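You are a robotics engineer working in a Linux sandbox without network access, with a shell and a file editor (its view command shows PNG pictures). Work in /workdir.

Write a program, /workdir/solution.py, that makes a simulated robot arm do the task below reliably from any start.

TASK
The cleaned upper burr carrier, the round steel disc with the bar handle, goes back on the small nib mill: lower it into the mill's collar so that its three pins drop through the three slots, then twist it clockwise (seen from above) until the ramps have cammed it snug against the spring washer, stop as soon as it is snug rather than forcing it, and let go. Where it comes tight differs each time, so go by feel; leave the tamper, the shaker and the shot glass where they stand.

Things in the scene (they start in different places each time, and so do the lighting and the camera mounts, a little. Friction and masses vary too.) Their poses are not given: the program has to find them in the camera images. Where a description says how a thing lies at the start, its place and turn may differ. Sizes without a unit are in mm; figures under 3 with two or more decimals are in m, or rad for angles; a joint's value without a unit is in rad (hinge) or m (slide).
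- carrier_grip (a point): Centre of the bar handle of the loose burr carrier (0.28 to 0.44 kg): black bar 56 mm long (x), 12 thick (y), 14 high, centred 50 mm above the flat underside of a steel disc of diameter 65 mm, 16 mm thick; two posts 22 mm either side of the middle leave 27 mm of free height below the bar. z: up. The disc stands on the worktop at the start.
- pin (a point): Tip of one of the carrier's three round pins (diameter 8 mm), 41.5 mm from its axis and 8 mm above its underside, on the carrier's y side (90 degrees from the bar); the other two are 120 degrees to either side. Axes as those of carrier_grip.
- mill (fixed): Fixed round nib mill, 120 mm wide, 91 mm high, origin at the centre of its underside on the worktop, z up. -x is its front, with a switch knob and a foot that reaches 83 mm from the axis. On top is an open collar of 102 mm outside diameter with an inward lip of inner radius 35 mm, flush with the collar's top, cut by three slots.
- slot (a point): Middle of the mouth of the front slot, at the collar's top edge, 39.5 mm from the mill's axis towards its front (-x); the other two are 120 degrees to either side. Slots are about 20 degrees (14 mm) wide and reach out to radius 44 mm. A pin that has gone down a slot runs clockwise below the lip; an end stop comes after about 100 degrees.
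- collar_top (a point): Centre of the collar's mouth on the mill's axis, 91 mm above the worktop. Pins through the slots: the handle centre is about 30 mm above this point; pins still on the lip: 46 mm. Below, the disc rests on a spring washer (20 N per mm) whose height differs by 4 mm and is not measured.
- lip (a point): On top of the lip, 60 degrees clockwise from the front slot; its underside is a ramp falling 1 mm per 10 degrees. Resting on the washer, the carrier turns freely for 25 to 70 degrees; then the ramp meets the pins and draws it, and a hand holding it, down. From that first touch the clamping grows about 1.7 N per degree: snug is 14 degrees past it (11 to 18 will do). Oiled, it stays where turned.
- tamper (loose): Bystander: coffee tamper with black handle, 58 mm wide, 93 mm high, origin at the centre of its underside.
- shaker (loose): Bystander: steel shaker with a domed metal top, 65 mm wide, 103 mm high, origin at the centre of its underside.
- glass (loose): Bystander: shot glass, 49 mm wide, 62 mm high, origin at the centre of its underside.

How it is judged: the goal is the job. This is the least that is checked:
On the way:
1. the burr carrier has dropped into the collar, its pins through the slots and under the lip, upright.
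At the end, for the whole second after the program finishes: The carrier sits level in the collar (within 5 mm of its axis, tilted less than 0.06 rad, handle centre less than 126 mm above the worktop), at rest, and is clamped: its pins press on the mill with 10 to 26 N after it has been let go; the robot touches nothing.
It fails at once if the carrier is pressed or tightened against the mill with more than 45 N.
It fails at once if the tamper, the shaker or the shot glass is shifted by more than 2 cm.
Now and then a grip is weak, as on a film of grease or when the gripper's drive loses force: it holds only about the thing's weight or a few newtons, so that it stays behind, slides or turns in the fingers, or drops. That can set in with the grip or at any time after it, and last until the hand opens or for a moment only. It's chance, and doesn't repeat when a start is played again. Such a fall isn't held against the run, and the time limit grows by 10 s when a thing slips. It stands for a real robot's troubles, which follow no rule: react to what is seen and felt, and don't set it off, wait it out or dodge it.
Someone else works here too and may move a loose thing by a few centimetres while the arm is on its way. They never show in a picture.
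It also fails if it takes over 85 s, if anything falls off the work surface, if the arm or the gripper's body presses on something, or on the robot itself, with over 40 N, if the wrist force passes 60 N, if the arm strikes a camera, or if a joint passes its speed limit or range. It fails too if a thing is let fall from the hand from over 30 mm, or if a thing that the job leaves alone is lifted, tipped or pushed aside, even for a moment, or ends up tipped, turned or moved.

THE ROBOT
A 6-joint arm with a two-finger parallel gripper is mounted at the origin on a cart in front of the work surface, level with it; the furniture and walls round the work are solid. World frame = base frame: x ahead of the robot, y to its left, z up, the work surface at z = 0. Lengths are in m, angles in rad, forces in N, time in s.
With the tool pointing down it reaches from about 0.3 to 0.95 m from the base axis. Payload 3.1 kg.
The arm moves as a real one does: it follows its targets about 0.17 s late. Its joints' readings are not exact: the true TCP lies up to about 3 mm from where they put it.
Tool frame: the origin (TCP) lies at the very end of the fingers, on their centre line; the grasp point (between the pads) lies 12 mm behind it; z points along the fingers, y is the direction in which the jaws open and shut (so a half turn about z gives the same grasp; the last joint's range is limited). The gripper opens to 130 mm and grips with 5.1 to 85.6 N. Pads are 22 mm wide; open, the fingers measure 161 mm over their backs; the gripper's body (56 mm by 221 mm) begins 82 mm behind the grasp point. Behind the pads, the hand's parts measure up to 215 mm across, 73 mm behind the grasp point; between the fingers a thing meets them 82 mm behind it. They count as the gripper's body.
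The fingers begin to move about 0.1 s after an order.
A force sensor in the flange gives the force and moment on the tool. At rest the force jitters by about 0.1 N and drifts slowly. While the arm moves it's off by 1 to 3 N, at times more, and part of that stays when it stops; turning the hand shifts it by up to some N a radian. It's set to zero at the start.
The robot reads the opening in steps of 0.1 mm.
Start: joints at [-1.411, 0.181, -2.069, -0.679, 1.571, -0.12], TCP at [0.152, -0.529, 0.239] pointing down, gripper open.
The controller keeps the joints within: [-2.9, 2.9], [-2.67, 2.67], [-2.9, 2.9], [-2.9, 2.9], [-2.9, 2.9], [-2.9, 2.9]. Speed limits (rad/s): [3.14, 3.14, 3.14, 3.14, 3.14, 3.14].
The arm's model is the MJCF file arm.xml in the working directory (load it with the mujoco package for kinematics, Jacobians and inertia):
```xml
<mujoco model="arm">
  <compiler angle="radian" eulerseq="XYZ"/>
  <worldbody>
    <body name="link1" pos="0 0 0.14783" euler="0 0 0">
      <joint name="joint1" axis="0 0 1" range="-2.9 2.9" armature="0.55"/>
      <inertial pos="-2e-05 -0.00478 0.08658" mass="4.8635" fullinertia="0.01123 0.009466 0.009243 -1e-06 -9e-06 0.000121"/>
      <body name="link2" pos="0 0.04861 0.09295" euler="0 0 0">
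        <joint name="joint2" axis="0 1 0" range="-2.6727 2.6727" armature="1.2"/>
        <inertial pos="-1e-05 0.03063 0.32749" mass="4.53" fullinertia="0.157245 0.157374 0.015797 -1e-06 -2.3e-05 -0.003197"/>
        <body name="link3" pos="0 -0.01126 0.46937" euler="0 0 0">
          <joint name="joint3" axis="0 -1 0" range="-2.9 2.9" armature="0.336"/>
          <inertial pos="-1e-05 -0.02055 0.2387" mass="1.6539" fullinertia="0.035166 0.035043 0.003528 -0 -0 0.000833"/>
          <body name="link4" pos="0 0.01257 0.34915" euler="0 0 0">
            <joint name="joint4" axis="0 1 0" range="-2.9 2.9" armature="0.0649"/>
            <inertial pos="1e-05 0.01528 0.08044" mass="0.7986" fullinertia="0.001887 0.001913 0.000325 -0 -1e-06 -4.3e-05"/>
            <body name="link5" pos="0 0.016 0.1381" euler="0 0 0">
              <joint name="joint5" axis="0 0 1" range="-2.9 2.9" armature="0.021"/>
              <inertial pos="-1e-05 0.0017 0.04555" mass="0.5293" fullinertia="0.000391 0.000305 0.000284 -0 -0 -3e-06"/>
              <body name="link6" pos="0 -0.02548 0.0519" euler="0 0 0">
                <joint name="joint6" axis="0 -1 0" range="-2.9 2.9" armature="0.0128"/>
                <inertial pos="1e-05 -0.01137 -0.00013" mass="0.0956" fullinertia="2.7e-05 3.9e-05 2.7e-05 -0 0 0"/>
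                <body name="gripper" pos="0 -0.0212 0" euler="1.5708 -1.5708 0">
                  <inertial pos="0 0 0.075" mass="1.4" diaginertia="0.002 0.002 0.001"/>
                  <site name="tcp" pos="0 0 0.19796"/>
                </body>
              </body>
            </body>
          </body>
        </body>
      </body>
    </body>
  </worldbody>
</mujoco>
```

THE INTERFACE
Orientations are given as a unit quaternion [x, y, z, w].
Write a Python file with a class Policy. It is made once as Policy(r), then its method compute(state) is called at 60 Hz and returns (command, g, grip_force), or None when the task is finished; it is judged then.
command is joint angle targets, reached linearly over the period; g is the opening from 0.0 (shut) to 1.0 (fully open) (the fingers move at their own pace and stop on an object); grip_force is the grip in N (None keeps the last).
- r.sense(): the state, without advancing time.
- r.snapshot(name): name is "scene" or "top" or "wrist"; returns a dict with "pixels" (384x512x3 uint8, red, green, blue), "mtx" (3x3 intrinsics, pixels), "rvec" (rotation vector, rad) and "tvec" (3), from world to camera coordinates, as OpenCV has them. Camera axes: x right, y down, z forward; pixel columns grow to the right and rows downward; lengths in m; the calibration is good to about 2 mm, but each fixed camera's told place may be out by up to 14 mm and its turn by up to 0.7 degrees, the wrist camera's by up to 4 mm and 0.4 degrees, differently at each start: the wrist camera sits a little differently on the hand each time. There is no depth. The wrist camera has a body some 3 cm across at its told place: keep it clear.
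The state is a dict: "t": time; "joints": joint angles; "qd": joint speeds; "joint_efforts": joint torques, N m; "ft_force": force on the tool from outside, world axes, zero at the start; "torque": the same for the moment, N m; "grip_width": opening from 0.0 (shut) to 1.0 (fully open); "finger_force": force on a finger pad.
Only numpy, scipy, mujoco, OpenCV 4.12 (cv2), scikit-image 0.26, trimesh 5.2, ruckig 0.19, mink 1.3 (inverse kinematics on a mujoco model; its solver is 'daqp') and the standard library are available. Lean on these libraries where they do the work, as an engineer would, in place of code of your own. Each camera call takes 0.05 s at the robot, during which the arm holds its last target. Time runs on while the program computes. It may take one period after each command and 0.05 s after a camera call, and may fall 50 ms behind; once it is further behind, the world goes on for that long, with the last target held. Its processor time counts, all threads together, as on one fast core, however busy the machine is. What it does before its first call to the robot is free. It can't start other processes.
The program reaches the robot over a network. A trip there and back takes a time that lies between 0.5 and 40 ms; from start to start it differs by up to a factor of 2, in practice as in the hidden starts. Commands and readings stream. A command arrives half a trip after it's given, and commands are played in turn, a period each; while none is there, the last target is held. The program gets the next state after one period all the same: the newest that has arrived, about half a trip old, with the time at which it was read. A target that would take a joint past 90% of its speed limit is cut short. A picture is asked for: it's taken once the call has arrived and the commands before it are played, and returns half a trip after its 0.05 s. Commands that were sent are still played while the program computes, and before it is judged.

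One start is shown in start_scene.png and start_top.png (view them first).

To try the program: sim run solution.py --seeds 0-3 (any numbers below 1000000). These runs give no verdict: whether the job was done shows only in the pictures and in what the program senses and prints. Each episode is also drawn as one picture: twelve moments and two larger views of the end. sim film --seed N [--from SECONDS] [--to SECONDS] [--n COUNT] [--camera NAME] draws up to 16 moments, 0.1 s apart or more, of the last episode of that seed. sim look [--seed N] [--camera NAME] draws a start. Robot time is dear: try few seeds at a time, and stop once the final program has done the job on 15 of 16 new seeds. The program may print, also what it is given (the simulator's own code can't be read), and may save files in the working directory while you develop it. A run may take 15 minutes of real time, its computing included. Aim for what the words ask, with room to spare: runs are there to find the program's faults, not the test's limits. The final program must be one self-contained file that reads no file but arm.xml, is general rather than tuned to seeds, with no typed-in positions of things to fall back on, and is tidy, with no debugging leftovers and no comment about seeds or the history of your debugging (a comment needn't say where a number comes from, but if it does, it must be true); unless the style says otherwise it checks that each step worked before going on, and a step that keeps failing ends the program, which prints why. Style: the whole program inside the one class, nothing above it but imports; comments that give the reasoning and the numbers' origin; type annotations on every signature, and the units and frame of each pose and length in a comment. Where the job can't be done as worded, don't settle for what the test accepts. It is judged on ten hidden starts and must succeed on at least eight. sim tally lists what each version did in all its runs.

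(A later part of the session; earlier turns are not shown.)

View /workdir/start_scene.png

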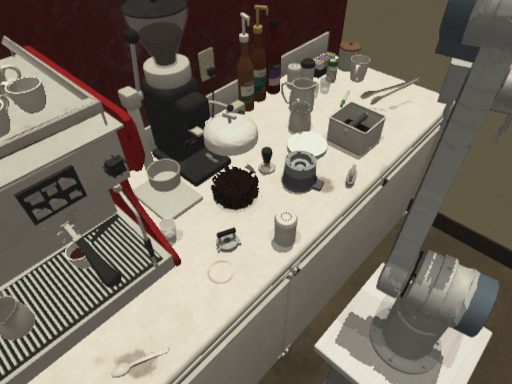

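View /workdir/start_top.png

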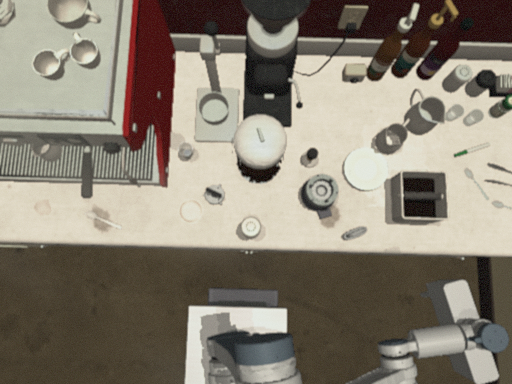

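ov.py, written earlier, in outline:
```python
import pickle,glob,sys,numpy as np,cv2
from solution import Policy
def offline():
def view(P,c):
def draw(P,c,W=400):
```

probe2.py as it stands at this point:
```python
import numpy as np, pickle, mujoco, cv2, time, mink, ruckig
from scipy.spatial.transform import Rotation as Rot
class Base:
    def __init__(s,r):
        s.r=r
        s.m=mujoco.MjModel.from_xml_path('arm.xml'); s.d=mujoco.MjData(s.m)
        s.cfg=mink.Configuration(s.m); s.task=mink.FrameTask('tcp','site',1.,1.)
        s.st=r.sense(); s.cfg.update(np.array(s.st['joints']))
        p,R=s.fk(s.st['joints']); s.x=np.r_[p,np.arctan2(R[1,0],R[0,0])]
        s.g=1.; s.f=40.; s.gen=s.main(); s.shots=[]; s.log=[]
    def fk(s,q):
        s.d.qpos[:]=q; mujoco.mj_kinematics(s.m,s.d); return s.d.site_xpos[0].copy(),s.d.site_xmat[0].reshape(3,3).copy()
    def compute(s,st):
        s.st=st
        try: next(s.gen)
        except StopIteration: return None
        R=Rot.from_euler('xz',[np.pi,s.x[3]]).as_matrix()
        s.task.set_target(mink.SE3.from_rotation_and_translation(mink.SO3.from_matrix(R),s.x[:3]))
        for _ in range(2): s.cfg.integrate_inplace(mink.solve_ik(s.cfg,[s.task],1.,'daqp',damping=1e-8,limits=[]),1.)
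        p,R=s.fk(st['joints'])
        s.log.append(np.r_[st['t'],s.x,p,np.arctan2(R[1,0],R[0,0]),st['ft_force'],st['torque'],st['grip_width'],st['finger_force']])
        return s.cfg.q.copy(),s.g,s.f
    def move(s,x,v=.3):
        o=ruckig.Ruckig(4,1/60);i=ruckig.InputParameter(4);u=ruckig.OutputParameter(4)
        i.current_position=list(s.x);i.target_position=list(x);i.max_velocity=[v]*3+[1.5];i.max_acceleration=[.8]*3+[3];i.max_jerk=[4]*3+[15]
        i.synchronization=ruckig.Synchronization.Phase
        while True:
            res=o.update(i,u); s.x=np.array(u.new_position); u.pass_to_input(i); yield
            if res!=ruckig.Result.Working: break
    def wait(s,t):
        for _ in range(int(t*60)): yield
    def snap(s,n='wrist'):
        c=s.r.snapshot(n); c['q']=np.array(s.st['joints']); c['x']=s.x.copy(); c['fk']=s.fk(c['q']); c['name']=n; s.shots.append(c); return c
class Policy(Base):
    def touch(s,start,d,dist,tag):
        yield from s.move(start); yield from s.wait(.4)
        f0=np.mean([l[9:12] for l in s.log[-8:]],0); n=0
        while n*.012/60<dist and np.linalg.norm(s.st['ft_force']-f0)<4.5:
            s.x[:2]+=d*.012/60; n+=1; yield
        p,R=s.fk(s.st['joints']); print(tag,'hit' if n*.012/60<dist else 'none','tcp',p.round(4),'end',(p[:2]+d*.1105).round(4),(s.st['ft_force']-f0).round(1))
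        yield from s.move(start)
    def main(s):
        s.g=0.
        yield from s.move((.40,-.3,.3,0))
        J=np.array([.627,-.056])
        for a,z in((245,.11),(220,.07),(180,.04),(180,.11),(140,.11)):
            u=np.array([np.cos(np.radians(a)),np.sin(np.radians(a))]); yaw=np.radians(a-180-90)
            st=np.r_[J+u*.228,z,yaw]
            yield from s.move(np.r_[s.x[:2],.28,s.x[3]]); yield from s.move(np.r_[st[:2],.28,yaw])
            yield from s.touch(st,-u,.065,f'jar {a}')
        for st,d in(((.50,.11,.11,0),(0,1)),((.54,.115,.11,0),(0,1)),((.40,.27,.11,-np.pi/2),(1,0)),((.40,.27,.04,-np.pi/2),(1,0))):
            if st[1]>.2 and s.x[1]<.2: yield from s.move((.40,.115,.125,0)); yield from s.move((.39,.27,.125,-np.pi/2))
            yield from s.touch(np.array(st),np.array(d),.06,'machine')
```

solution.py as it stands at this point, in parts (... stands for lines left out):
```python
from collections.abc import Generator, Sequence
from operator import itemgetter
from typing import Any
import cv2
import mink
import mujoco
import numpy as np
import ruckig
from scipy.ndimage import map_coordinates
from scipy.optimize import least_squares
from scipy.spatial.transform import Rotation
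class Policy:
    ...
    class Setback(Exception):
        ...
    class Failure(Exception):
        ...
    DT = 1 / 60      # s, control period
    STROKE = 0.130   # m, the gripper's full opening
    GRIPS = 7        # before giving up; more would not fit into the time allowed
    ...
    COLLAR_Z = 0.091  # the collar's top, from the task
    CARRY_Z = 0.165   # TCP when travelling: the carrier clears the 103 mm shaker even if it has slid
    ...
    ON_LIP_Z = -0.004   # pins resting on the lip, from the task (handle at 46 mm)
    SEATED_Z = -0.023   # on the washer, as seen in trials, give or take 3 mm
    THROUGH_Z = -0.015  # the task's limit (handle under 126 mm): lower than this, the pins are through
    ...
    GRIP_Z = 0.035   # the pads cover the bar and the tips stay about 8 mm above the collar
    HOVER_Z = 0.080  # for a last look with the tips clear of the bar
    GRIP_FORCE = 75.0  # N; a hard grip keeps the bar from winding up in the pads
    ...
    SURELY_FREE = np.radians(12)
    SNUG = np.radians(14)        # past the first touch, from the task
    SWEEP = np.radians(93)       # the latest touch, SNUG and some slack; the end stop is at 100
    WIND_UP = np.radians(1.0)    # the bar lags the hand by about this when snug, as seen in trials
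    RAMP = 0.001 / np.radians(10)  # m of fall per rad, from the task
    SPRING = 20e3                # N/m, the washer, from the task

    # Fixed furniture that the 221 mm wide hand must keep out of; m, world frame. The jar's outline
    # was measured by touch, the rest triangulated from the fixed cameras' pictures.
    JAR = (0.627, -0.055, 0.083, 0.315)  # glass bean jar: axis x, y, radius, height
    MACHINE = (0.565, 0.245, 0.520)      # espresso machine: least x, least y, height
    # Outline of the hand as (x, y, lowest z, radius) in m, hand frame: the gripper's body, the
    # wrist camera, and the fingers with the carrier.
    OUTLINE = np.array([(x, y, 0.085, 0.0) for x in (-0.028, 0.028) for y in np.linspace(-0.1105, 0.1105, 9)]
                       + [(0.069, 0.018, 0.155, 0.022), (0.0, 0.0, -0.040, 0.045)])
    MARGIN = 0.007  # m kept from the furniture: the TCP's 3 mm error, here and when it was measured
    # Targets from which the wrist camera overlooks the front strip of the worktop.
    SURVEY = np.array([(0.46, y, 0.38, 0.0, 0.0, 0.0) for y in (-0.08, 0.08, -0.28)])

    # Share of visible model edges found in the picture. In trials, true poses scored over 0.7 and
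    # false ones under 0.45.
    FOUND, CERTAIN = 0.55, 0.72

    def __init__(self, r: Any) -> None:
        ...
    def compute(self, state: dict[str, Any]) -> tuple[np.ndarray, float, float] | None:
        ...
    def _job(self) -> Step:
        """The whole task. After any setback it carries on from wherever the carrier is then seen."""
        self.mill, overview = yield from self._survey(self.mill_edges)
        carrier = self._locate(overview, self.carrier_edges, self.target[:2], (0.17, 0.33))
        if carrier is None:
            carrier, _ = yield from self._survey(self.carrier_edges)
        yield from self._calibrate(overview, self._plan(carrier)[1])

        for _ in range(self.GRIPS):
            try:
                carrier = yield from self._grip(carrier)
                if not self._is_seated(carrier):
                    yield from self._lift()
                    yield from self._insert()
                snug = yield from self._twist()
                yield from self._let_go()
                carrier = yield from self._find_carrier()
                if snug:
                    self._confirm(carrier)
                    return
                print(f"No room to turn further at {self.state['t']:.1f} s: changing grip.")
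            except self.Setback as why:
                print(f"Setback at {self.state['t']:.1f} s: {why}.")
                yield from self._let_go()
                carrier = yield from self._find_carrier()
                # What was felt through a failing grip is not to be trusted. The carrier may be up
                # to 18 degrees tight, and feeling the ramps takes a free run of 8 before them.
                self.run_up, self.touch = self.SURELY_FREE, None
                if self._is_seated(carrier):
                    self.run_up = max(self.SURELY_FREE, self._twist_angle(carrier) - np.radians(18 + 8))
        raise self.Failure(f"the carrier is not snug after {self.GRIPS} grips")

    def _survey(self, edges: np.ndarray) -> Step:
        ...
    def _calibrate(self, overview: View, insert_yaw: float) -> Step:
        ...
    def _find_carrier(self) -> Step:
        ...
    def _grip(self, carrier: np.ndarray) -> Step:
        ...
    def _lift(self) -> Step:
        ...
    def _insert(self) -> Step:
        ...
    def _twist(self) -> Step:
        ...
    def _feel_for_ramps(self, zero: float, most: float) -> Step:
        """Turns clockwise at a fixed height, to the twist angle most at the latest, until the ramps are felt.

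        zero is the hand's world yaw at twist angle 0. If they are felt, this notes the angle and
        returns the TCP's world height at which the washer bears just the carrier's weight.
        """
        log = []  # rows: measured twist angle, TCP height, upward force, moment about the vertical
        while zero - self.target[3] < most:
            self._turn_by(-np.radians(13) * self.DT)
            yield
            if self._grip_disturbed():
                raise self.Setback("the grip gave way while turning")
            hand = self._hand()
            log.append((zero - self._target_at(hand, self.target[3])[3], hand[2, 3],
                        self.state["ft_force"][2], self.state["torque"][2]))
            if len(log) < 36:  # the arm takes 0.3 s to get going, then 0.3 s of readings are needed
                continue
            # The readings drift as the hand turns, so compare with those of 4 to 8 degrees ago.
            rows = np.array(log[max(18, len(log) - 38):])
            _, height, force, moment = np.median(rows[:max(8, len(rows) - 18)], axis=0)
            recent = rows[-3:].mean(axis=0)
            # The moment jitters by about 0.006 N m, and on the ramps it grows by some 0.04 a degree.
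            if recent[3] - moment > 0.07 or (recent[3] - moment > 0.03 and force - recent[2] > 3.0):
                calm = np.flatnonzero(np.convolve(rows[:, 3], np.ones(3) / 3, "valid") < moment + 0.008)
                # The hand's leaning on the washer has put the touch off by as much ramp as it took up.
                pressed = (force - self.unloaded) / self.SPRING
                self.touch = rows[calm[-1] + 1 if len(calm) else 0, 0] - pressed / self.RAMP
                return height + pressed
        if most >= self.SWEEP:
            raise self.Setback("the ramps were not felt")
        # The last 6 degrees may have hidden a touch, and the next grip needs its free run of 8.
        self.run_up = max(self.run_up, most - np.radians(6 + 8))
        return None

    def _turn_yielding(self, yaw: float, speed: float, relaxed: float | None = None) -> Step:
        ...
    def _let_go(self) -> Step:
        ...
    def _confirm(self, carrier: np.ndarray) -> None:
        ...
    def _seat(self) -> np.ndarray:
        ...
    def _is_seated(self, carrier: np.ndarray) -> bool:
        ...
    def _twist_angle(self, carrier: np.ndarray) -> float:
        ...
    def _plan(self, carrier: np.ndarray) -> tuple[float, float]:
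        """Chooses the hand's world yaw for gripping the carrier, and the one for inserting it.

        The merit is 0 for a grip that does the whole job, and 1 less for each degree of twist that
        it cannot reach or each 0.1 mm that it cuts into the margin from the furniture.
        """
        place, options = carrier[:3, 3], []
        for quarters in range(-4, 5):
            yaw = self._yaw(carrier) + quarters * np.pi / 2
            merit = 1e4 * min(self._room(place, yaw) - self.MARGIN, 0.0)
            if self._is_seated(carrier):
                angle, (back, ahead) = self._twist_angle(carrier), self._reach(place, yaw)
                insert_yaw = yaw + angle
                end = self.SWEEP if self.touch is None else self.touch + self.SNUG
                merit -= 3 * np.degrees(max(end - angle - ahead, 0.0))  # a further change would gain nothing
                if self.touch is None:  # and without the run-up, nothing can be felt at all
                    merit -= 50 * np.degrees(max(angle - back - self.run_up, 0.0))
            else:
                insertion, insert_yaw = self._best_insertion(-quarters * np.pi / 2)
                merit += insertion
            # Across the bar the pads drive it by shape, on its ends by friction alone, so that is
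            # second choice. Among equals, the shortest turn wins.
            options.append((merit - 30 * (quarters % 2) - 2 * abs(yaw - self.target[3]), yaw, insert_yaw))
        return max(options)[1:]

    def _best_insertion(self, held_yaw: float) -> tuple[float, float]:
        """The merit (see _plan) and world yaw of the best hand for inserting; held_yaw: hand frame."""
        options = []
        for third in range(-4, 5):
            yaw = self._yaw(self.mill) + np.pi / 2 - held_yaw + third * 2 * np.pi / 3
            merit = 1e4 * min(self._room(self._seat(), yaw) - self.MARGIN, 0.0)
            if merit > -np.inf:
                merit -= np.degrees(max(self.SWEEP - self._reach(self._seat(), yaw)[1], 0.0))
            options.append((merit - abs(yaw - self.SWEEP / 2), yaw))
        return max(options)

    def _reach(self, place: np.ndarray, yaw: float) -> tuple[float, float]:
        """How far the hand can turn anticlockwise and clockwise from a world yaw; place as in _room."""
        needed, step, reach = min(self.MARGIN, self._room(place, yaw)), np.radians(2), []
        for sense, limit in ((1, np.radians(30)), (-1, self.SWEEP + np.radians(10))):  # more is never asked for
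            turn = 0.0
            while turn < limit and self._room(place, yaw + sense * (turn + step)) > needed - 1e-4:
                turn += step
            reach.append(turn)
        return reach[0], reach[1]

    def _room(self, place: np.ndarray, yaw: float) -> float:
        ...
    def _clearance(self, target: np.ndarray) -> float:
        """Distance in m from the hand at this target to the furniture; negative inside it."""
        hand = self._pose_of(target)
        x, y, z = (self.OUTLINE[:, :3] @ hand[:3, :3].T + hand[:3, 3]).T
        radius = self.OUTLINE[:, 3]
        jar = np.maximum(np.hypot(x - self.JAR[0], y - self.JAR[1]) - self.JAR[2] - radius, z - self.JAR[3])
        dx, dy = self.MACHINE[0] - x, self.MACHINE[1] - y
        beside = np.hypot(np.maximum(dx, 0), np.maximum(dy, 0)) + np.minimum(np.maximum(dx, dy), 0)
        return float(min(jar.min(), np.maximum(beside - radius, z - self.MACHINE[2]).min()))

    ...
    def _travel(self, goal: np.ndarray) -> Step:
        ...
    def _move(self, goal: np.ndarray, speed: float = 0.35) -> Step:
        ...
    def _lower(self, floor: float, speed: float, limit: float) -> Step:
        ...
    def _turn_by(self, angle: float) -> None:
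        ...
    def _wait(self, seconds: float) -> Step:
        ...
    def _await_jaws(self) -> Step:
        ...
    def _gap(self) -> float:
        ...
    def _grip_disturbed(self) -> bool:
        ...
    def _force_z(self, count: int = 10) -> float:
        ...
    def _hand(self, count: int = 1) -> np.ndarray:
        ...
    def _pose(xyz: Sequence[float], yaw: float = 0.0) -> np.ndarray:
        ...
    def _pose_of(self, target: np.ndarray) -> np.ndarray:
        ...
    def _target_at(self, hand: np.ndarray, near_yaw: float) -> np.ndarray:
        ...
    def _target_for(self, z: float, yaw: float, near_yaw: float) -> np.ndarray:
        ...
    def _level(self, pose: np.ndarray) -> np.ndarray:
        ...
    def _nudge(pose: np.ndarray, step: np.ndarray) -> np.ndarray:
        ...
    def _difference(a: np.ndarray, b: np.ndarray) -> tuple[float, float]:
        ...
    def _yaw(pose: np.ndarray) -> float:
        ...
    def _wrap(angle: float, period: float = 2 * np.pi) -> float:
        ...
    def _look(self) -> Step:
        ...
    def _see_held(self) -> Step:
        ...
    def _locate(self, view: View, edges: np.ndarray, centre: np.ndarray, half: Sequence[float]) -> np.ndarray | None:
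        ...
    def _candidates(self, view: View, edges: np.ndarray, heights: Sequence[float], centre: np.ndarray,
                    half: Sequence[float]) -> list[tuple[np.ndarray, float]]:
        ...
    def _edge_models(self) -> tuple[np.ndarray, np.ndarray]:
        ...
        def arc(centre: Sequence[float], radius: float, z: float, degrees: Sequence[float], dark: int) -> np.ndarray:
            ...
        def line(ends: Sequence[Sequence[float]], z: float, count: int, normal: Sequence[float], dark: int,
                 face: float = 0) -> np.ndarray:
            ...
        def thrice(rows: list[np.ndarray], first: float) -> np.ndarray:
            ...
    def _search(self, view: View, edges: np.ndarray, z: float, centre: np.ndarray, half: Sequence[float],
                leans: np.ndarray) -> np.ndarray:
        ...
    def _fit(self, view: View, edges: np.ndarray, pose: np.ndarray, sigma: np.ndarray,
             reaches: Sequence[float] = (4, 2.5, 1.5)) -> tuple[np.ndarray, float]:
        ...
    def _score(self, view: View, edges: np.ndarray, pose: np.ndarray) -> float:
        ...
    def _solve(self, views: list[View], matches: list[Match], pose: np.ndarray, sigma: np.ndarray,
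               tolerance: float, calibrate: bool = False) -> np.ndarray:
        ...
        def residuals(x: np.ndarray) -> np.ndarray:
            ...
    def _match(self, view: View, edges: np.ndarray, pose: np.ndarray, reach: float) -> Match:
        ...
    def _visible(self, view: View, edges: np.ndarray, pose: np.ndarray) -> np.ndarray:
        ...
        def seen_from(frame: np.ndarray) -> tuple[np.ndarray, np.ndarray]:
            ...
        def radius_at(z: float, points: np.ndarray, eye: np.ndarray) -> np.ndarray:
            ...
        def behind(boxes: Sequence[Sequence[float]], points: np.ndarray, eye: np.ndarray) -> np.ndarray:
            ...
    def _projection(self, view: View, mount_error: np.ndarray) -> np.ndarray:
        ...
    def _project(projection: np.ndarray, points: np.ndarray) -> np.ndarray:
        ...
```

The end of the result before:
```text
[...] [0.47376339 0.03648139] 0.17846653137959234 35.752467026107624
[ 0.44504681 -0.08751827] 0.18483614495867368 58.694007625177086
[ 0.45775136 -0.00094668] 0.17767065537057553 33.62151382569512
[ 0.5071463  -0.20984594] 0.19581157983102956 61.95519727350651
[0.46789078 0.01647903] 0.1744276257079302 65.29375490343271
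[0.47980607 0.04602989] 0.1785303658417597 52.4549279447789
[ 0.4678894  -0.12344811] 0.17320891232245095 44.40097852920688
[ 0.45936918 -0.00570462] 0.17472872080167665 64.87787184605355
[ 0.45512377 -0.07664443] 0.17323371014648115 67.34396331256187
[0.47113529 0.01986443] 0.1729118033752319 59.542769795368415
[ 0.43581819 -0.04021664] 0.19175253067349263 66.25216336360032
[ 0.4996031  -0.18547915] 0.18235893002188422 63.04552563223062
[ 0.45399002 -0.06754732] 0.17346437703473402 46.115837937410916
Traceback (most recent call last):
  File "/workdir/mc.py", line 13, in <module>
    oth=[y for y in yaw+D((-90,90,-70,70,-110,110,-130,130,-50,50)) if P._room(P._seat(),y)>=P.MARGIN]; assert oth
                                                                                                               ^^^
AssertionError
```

```bash
cd /workdir; for s in $(seq 31 110); do sim look --seed $s --camera top >/dev/null; done; cat > dist.py <<'E'
import cv2,numpy as np,pickle,glob
o=pickle.load(open(glob.glob('d/p0*')[0],'rb'))['top']; ref=o['pixels'][...,::-1].copy()
p=o['mtx']@np.c_[cv2.Rodrigues(np.array(o['rvec']))[0],np.ravel(o['tvec'])]
def onz(b,z):
    H=np.c_[p[:,0],p[:,1],p[:,2]*z+p[:,3]];x=np.linalg.solve(H,[*b,1]);return x[:2]/x[2]
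G=lambda i:cv2.cvtColor(i,cv2.COLOR_BGR2GRAY)
sift=cv2.SIFT_create(); mask=np.zeros((384,512),np.uint8); mask[40:255]=1
k0,d0=sift.detectAndCompute(G(ref),mask); T=G(ref)[211-14:211+15,212-14:212+15]
Ts=[cv2.warpAffine(T,cv2.getRotationMatrix2D((14,14),a,1),(29,29),borderMode=cv2.BORDER_REPLICATE) for a in (0,15,30,45,60)]
base=onz((212,211),.091); out=[]
seeds=list(range(1,7))+[None,None]+list(range(7,111))
for i,s in enumerate(seeds,1):
    if s is None: continue
    im=cv2.imread(f'pics/look_{i}.png'); k,d=sift.detectAndCompute(G(im),mask)
    m=[a for a,b in cv2.BFMatcher().knnMatch(d,d0,2) if a.distance<.75*b.distance]
    A,_=cv2.estimateAffinePartial2D(np.float32([k[a.queryIdx].pt for a in m]),np.float32([k0[a.trainIdx].pt for a in m]),ransacReprojThreshold=2)
    w=cv2.warpAffine(G(im),A,(512,384))[150:250,165:370]
    _,sc,_,l=cv2.minMaxLoc(np.max([cv2.matchTemplate(w,t,cv2.TM_CCOEFF_NORMED) for t in Ts],0))
    x=onz((l[0]+179,l[1]+164),.091)-base+(.464,.106); out.append((np.hypot(x[0]-.627,x[1]+.055),*x,s,sc))
out=np.array(sorted(out)); np.set_printoptions(precision=3,suppress=True); print(out[:32]); print(out[out[:,2]>.12]); print(out[:,1:3].min(0),out[:,1:3].max(0),out[:,4].min()); np.save('mills.npy',out)
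E
python dist.py
```

```text
[[  0.173   0.461  -0.006  74.      0.503]
 [  0.175   0.575  -0.222  15.      0.637]
 [  0.175   0.454  -0.084  80.      0.717]
 [  0.176   0.489  -0.163  73.      0.689]
 [  0.176   0.485  -0.16   52.      0.63 ]
 [  0.178   0.514  -0.192  27.      0.585]
 [  0.179   0.52   -0.199  24.      0.58 ]
 [  0.179   0.463  -0.128  95.      0.607]
 [  0.18    0.448  -0.072  18.      0.792]
 [  0.181   0.466  -0.138  13.      0.693]
 [  0.182   0.528   0.097 105.      0.74 ]
 [  0.182   0.476  -0.157  51.      0.661]
 [  0.183   0.517  -0.202  39.      0.611]
 [  0.184   0.492  -0.179  12.      0.634]
 [  0.185   0.463  -0.141  85.      0.615]
 [  0.185   0.546  -0.221  32.      0.5  ]
 [  0.19    0.441  -0.094  61.      0.69 ]
 [  0.19    0.502   0.088  57.      0.814]
 [  0.191   0.508  -0.205  79.      0.654]
 [  0.192   0.515   0.1    11.      0.768]
 [  0.193   0.442  -0.     58.      0.546]
 [  0.195   0.479  -0.182  31.      0.55 ]
 [  0.195   0.549  -0.234  94.      0.494]
 [  0.196   0.47    0.062 106.      0.402]
 [  0.196   0.565  -0.241 109.      0.609]
 [  0.197   0.488  -0.195  63.      0.507]
 [  0.198   0.439   0.006  65.      0.498]
 [  0.199   0.517  -0.221   7.      0.535]
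 [  0.199   0.454  -0.153  78.      0.59 ]
 [  0.2     0.489   0.091 108.      0.831]
 [  0.201   0.541   0.126  96.      0.691]
 [  0.201   0.543  -0.237  54.      0.609]]
[[  0.201   0.541   0.126  96.      0.691]
 [  0.216   0.566   0.152  84.      0.704]
 [  0.216   0.531   0.139  30.      0.724]
 [  0.216   0.525   0.135   2.      0.821]
 [  0.221   0.499   0.125  21.      0.856]
 [  0.223   0.521   0.141  75.      0.738]
 [  0.227   0.493   0.128  36.      0.805]
 [  0.232   0.499   0.138  44.      0.751]
 [  0.232   0.534   0.157  48.      0.762]
 [  0.232   0.493   0.135  86.      0.63 ]
 [  0.236   0.474   0.125  91.      0.823]
 [  0.238   0.502   0.147  68.      0.699]
 [  0.243   0.483   0.141  23.      0.794]
 [  0.245   0.48    0.141  26.      0.746]
 [  0.246   0.509   0.16  102.      0.792]
 [  0.25    0.499   0.16    8.      0.771]
 [  0.252   0.461   0.134  46.      0.765]
 [  0.26    0.47    0.153  34.      0.792]
 [  0.262   0.445   0.134 107.      0.782]
 [  0.264   0.474   0.159  49.      0.78 ]
 [  0.269   0.448   0.146  29.      0.803]
 [  0.271   0.439   0.14   45.      0.651]
 [  0.271   0.448   0.149  43.      0.735]
 [  0.271   0.464   0.162  56.      0.753]
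 [  0.276   0.445   0.152  47.      0.484]
 [  0.28    0.445   0.159  14.      0.521]
 [  0.28    0.445   0.159  89.      0.576]
 [  0.281   0.448   0.162  37.      0.492]
 [  0.281   0.448   0.162  98.      0.515]
 [  0.282   0.442   0.159 101.      0.593]
 [  0.284   0.464   0.178  17.      0.846]
 [  0.285   0.445   0.165   6.      0.857]
 [  0.292   0.439   0.168  33.      0.633]
 [  0.293   0.458   0.184  42.      0.728]
 [  0.296   0.448   0.181  10.      0.83 ]
 [  0.301   0.461   0.196 104.      0.855]
 [  0.31    0.433   0.186  50.      0.726]]
[ 0.395 -0.27 ] [0.575 0.196] 0.39700183272361755
```

```bash
cd /workdir; python - <<'E'
s=open('probe2.py').read()
s=s[:s.index("        for a,z in((245")]+'''        u=np.array([-1.,0])
        yield from s.move((.40,-.056,.2,np.pi/2))
        for off,z,r0 in((0,.11,.205),(0,.18,.205),(0,.2,.2),(20,.11,.205),(35,.11,.195),(45,.11,.18),(-35,.11,.195)):
            st=np.r_[J+u*r0,z,np.radians(90+off)]
            yield from s.move(np.r_[J+u*.21,z,st[3]])
            yield from s.touch(st,-u,.045,f'jar off {off} z {z}')
            yield from s.move(np.r_[J+u*.21,z,st[3]])
'''
open('probe3.py','w').write(s)
E
sim run probe3.py --seeds 1; python -c "
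import numpy as np
for off in (0,20,35,45):
  a=np.radians(off); pts=np.array([(x,y) for x in np.linspace(-.028,.028,29) for y in np.linspace(-.1105,.1105,100)]); p=pts@np.array([[np.sin(a),np.cos(a)],[np.cos(a),-np.sin(a)]])
  k=abs(p[:,1])<.083; print(off, .627-(p[k,0]+np.sqrt(.083**2-p[k,1]**2)).max())
"
```

```text
seed 1: ran (39.8 s)
  peaks (forces smoothed over 0.04 s; joint_speed as a share of its limit): {'wrist_N': 18.91, 'joint_speed': 0.48}
  printed:
    jar off 0 z 0.11 hit tcp [ 0.4337 -0.056   0.1098] end [ 0.5442 -0.056 ] [-4.5  0.7  1. ]
    jar off 0 z 0.18 hit tcp [ 0.4471 -0.0561  0.1801] end [ 0.5576 -0.0561] [-4.8  0.3  3.2]
    jar off 0 z 0.2 none tcp [ 0.4701 -0.056   0.2   ] end [ 0.5806 -0.056 ] [-0.1 -0.  -0.2]
    jar off 20 z 0.11 hit tcp [ 0.4379 -0.0561  0.11  ] end [ 0.5484 -0.0561] [-6.1  0.8  3.3]
    jar off 35 z 0.11 hit tcp [ 0.4565 -0.0534  0.1098] end [ 0.567  -0.0534] [-3.1  4.2  1.3]
    jar off 45 z 0.11 hit tcp [ 0.4741 -0.0556  0.1099] end [ 0.5846 -0.0556] [-4.5  0.4  1.9]
    jar off -35 z 0.11 hit tcp [ 0.4571 -0.056   0.1099] end [ 0.5676 -0.056 ] [-5.   1.3  1.4]
seed 1 drawn, picture: /workdir/pics/film_9_1.png
1 run
0 0.4335
20 0.43138540917899604
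35 0.4479439907324523
45 0.4700244117007146
```

```bash
cd /workdir; cat > ed.py <<'E'
class Ed:
    def __init__(s,f): s.f=f; s.s=open(f).read()
    def rep(s,a,b):
        assert s.s.count(a)==1,(s.s.count(a),a)
        s.s=s.s.replace(a,b)
    def between(s,a,b,new):
        i=s.s.index(a); j=s.s.index(b,i); s.s=s.s[:i]+new+s.s[j:]
    def save(s): open(s.f,'w').write(s.s)
E
python - <<'E'
from ed import Ed
e=Ed('solution.py')
e.between("    # Fixed furniture","    # Targets from which",'''    # Fixed furniture that the 221 mm wide hand must keep out of; m, world frame. Triangulated from
    # the fixed cameras' pictures, then checked and refined by touching with the gripper's body.
    JAR_AXIS = (0.627, -0.055)                    # x, y of the glass bean jar
    JAR_HEIGHTS = (0.250, 0.265, 0.285, 0.315)    # up its domed lid, to the top of the handle
    JAR_RADII = (0.083, 0.071, 0.046, 0.030)      # at those heights
    MACHINE = (0.565, 0.245, 0.520)               # espresso machine: least x, least y, height
    MARGIN = 0.005  # m kept from the furniture, for the TCP's error of up to 3 mm
    # The hand as upright cylinders (x, y, lowest z, radius) in m, hand frame: the gripper's body,
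    # whose corners those touches showed to be round; the wrist camera; the fingers and the carrier.
    OUTLINE = np.array([(x, y, 0.085, 0.020) for x in (-0.008, 0.008) for y in np.linspace(-0.0905, 0.0905, 9)]
                       + [(0.069, 0.018, 0.160, 0.020), (0.0, 0.0, -0.040, 0.045)])
''')
e.rep("        jar = np.maximum(np.hypot(x - self.JAR[0], y - self.JAR[1]) - self.JAR[2] - radius, z - self.JAR[3])\n",
"""        jar = np.hypot(x - self.JAR_AXIS[0], y - self.JAR_AXIS[1]) - np.interp(z, self.JAR_HEIGHTS, self.JAR_RADII)
        jar = np.maximum(jar - radius, z - self.JAR_HEIGHTS[-1])
""")
e.rep('''        while zero - self.target[3] < most:
            self._turn_by(-np.radians(13) * self.DT)
''','''        speed = np.radians(13)  # rad/s; the target is then some 6 degrees in by the time they are felt
        seconds = (self.target[3] - zero + most) / speed + 0.25  # the lagging arm arrives that much later
        for _ in range(round(seconds / self.DT)):
            self._turn_by(max(-speed * self.DT, zero - most - self.target[3]))
''')
e.rep('''        # The last 6 degrees may have hidden a touch, and the next grip needs its free run of 8.
        self.run_up = max(self.run_up, most - np.radians(6 + 8))''','''        # The last 4 degrees may have hidden a touch, and the next grip needs a free run of 7.
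        self.run_up = max(self.run_up, most - np.radians(4 + 7))''')
e.rep("free run of 8 before","free run of 7 before"); e.rep("np.radians(18 + 8)","np.radians(18 + 7)")
e.rep("needed, step, reach = min(self.MARGIN, self._room(place, yaw)), np.radians(2), []","needed, step, reach = min(self.MARGIN, self._room(place, yaw)), np.radians(1.5), []")
e.save()
E
cat > mc.py <<'E'
from ov import *
import time,collections
P=offline(); rng=np.random.default_rng(0); D=np.radians
M=np.load('mills.npy'); M=M[(M[:,0]<.2)|((M[:,1]>.52)&(M[:,2]>.12))]
res=collections.Counter(); t=time.time()
for it in range(400):
    row=M[rng.integers(len(M))]; m=row[1:3]+rng.normal(0,.001,2)
    P.mill=P._pose((*m,.091),D(rng.uniform(-30,30))); P.target=np.zeros(6); P.touch=None; P.run_up=P.SURELY_FREE
    c=P._pose((*([(.47,-.25),(.52,-.2)] if m[1]>-.06 else [(.45,.12),(.55,.095)])[it%2],0),rng.uniform(-3.14,3.14)); true=D(rng.uniform(25,70))
    g,yaw=P._plan(c); angle=0; q=round((g-P._yaw(c))/(np.pi/2)); kinds=[q%2]; room=min(P._room(P._seat(),yaw),P._room(c[:3,3],g)); ok=False
    oth=[y for y in yaw+D((-90,90,-70,70,-110,110,-130,130,-50,50)) if P._room(P._seat(),y)>=P.MARGIN]; assert oth
    tr=[]
    for k in range(5):
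        b,a=P._reach(P._seat(),yaw); least,most=angle-b,min(angle+a,P.SWEEP); zero=yaw+angle; tr.append(np.degrees([least,most,P.run_up]).round())
        if P.touch is None:
            angle=np.clip(P.run_up,least,most)
            if least<=P.run_up+D(1):
                if most>true+D(3) and most-angle>D(5): P.touch=true
                else: angle=most; P.run_up=max(P.run_up,most-D(11))
        if P.touch is not None:
            angle=min(true+D(15),most)
            if angle>true+D(13.5): ok=True; break
        P.target[3]=zero-angle; c=P._pose(P._seat(),zero-angle-q*np.pi/2); assert abs(P._twist_angle(c)-angle)<1e-3
        yaw,_=P._plan(c); q=round((yaw-P._yaw(c))/(np.pi/2)); kinds.append(q%2); room=min(room,P._room(P._seat(),yaw))
    res[ok,tuple(kinds),bool(room>.003)]+=1
    if not ok: print(row.round(3),np.degrees(true),tr)
print(res,time.time()-t)
E
python mc.py
```

```text
[ 0.185  0.463 -0.141 85.     0.615] 69.18227452923071 [array([-31.,  44.,  12.]), array([12., 75., 33.]), array([44., 75., 33.]), array([44., 75., 33.]), array([44., 75., 33.])]
[ 0.175  0.575 -0.222 15.     0.637] 67.0428717216038 [array([-25.,  78.,  12.]), array([46., 78., 12.]), array([46., 78., 12.]), array([46., 78., 12.]), array([46., 78., 12.])]
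[ 0.176  0.489 -0.163 73.     0.689] 47.151773622796235 [array([-31.,  57.,  12.]), array([26., 57., 12.]), array([26., 57., 12.]), array([26., 57., 12.]), array([26., 57., 12.])]
[ 1.73e-01  4.61e-01 -6.00e-03  7.40e+01  5.03e-01] 58.39650884773874 [array([-31.,  65.,  12.]), array([33., 65., 12.]), array([33., 65., 12.]), array([33., 65., 12.]), array([33., 65., 12.])]
[ 0.195  0.549 -0.234 94.     0.494] 66.25216336360032 [array([-31.,  76.,  12.]), array([45., 76., 12.]), array([45., 76., 12.]), array([45., 76., 12.]), array([45., 76., 12.])]
[ 1.73e-01  4.61e-01 -6.00e-03  7.40e+01  5.03e-01] 31.088915980197516 [array([-31.,  34.,  12.]), array([ 3., 34., 12.]), array([ 3., 34., 12.]), array([ 3., 34., 12.]), array([ 3., 34., 12.])]
[ 0.175  0.575 -0.222 15.     0.637] 62.439191942607856 [array([-31.,  69.,  12.]), array([38., 69., 12.]), array([38., 69., 12.]), array([38., 69., 12.]), array([38., 69., 12.])]
[ 0.176  0.485 -0.16  52.     0.63 ] 51.64105415958359 [array([-31.,  59.,  12.]), array([27., 59., 12.]), array([27., 59., 12.]), array([27., 59., 12.]), array([27., 59., 12.])]
[ 0.182  0.476 -0.157 51.     0.661] 63.755487196260184 [array([-31.,  69.,  12.]), array([38., 69., 12.]), array([38., 69., 12.]), array([38., 69., 12.]), array([38., 69., 12.])]
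[ 1.73e-01  4.61e-01 -6.00e-03  7.40e+01  5.03e-01] 52.2186970649537 [array([-31.,  65.,  12.]), array([33., 65., 12.]), array([33., 65., 12.]), array([33., 65., 12.]), array([33., 65., 12.])]
[ 0.232  0.534  0.157 48.     0.762] 59.85052880147474 [array([-31.,  38.,  12.]), array([27., 69., 27.]), array([38., 69., 27.]), array([38., 69., 27.]), array([38., 69., 27.])]
Counter({(True, (0,), True): 281, (True, (1,), True): 68, (False, (0, 0, 0, 0, 0, 0), True): 11, (True, (0, 1), True): 10, (True, (0, 0), True): 9, (True, (0,), False): 8, (True, (1, 0), True): 6, (True, (1,), False): 5, (True, (0, 0), False): 1, (True, (1, 1), True): 1}) 118.19204258918762
```

```bash
cd /workdir; python - <<'E'
from ed import Ed
e=Ed('solution.py')
e.between("                end = self.SWEEP if","            else:\n                insertion",'''                # Here a grip that falls short would leave the job stuck, so that weighs heavily.
                if self.touch is None:
                    merit -= np.degrees(3 * max(self.SWEEP - angle - ahead, 0.0)
                                        + 50 * max(angle - back - self.run_up, 0.0))
                else:
                    merit -= np.degrees(50 * max(self.touch + self.SNUG + self.WIND_UP - angle - ahead, 0.0))
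''')
e.s=e.s.replace("merit = 1e4 * min","merit = 5e4 * min")
e.rep("each 0.1 mm that","each 0.02 mm that")
e.save()
E
python mc.py; cat solution.py devtail.py > dev.py; sim run dev.py --seeds 74; sim run dev.py --seeds 15;  sim run dev.py --seeds 84
```

```text
Counter({(True, (0,), True): 277, (True, (1,), True): 80, (True, (0, 1), True): 21, (True, (0, 0), True): 9, (True, (1, 0), True): 7, (True, (1, 1), True): 3, (True, (0, 0, 1), True): 2, (True, (1, 1, 0), True): 1}) 54.931477546691895
seed 74: ran (30.82 s, 0.63 s of it while the program computed)
  peaks (forces smoothed over 0.04 s; joint_speed as a share of its limit): {'wrist_N': 7.05, 'joint_speed': 0.48}
  printed:
    2.2 mill [ 538.9 -228.4   89.2    0.     0.     9.2] [0.87]
    2.2 carr [ 427.4   84.    -4.7    0.     0.  -163.5] [0.88]
    5.6 mill [ 537.9 -227.2   89.5    0.     0.     9. ] [0.94]
    7.6 mill [ 539.9 -228.4   89.7    0.     0.     9. ] [0.88]
    7.6 calib [ 539.5 -226.8   90.5    0.     0.     9.5] [ 0.94  3.21 -0.31  4.8  -3.26 -7.78 -1.79]
    11.5 carr [ 426.4   83.1   -1.7    0.     0.  -162.8] [0.81]
    13.1 grip 11.486 74.98 yaw [17.23  0.    0.  ]
    13.9 held [  0.6   0.1 -32.6   0.1   0.1 180. ] [0.8] zrel -77.991 F -4.138
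    18.0 held [   0.1   -0.4  -34.     0.3   -0.4 -179.9] [0.86] zrel 37.963 F -3.726
    23.0 held [   0.    -0.3  -35.3    0.1    0.2 -179.9] [0.95] zrel -20.738 F -0.283
    23.4 held [   0.1   -0.3  -35.4    0.1    0.2 -179.9] [0.93] zrel -20.807 F -0.122
    26.0 ramp preload 3.532 cmd past 7.545 most 93.0
    27.6 held [   0.2   -0.4  -35.1    0.2    0.4 -179.4] [0.93] zrel -21.662 F 5.038
    29.2 carr [ 539.4 -226.7   67.7    0.     0.    58.6] [0.18, 0.86, 0.86, 0.5]
    Done: first touch at 26.8 degrees, left 14.1 past it; by the washer's travel it clamps with 21.7 N.
    d/r_1799224302098.pk minclear 0.0156
seed 74 drawn, picture: /workdir/pics/film_10_74.png
1 run
seed 15: stopped at 9.30 s: the arm or the gripper's body pressed on something with over 40 N (gripper body/arm wrist3 on espresso_machine_c32) (9.3 s, 0.49 s of it while the program computed)
  peaks (forces smoothed over 0.04 s; joint_speed as a share of its limit): {'wrist_N': 42.6, 'joint_speed': 0.48}
  printed:
    2.2 mill [ 576.2 -221.9   91.     0.     0.   -14.5] [0.86]
    2.2 carr [433.7 244.8   5.4   0.    0.  135. ] [0.83]
    4.3 mill [ 577.2 -222.2   94.8    0.     0.   -14.4] [0.89]
    6.1 mill [ 576.  -227.6   94.8    0.     0.   -14.2] [0.83]
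    6.1 calib [ 580.5 -225.7   92.1    0.     0.   -13.9] [ 3.39  1.61  2.92 10.41  5.04 -8.22 -2.73]
seed 15 drawn, picture: /workdir/pics/film_11_15.png
1 run
seed 84: ran (64.94 s, 1.82 s of it while the program computed)
  peaks (forces smoothed over 0.04 s; joint_speed as a share of its limit): {'wrist_N': 5.16, 'joint_speed': 0.51}
  printed:
    2.2 mill [565.4 154.4  88.    0.    0.   21.7] [0.89]
    2.2 carr [ 529.5 -177.3   -4.4    0.     0.   102.4] [0.81]
    4.5 mill [565.8 152.9  91.4   0.    0.   21.6] [0.9]
    6.1 mill [566.8 151.4  91.3   0.    0.   21.6] [0.88]
    6.1 calib [567.9 153.2  91.2   0.    0.   21.6] [ 1.38 -1.09  0.23  3.25 -2.06 -1.08 -3.13]
    12.8 carr [ 534.  -174.9   -1.2    0.     0.   102.5] [0.94]
    14.3 grip 55.007 75.001 yaw [-167.51    0.     -0.  ]
    15.1 held [ -0.2   0.1 -35.1   1.2   0.5 -90.2] [0.96] zrel -80.857 F -4.274
    21.9 held [ -0.3   0.  -35.5   1.2   0.4 -90.1] [0.96] zrel 38.355 F -3.871
    27.9 held [ -0.7  -0.  -36.    1.    0.3 -90.1] [0.94] zrel -24.11 F -0.678
    28.3 held [ -0.7  -0.1 -36.1   1.1   0.2 -90.1] [0.95] zrel -24.231 F -0.531
    29.0 held [ -0.7  -0.1 -36.2   1.1   0.2 -90.1] [0.95] zrel -24.294 F -0.39
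    30.6 carr [568.1 152.8  66.6   0.    0.   -8.1] [0.18, 0.91, 0.91, 0.57]
    No room to turn further at 30.6 s: changing grip.
    35.4 carr [567.7 153.5  67.5   0.    0.   -8.6] [0.29, 0.88, 0.87, 0.5]
    37.1 grip 55.007 74.997 yaw [-98.59  -0.    -0.  ]
    37.5 held [ -0.1   0.4 -33.3  -0.1  -0.9  90. ] [0.93] zrel -21.845 F 1.322
    41.9 held [ -0.2   0.3 -33.5  -0.4  -0.4  90.2] [0.87] zrel -22.24 F 2.301
    Setback at 41.9 s: the carrier turned in the fingers.
    43.5 carr [567.4 153.9  67.4   0.    0.  -59.3] [0.26, 0.88, 0.89, 0.5]
    44.4 carr [567.5 154.1  67.    0.    0.  -59.2] [0.26, 0.9, 0.9, 0.51]
    46.1 grip 55.007 74.999 yaw [-149.21    0.     -0.  ]
    46.5 held [ -0.1   0.5 -33.6  -0.7  -1.   89.7] [0.87] zrel -22.744 F 0.667
    50.7 held [ -0.1   0.4 -33.9  -0.7  -0.9  89.7] [0.91] zrel -22.995 F 0.128
    52.3 carr [567.  153.8  67.4   0.    0.  -59. ] [0.25, 0.9, 0.91, 0.5]
    No room to turn further at 52.3 s: changing grip.
    55.5 carr [566.5 154.1  66.6   0.    0.  -59.2] [0.15, 0.86, 0.6, 0.38]
    57.3 grip 11.359 75.002 yaw [-59.16   0.     0.  ]
    57.7 held [ -0.3   0.  -34.1   0.5   0.1   0.6] [0.91] zrel -23.597 F -0.108
    59.6 ramp preload 1.114 cmd past 4.299 most 93.0
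    61.8 held [ -0.3   0.3 -33.4   0.7   0.2   1.4] [0.86] zrel -24.077 F 2.178
    63.4 carr [566.5 154.3  66.5   0.    0.  -74.7] [0.17, 0.89, 0.54, 0.41]
    Done: first touch at 52.1 degrees, left 14.2 past it; by the washer's travel it clamps with 22.5 N.
    d/r_1799224477463.pk minclear -0.0007
seed 84 drawn, picture: /workdir/pics/film_12_84.png
1 run
```

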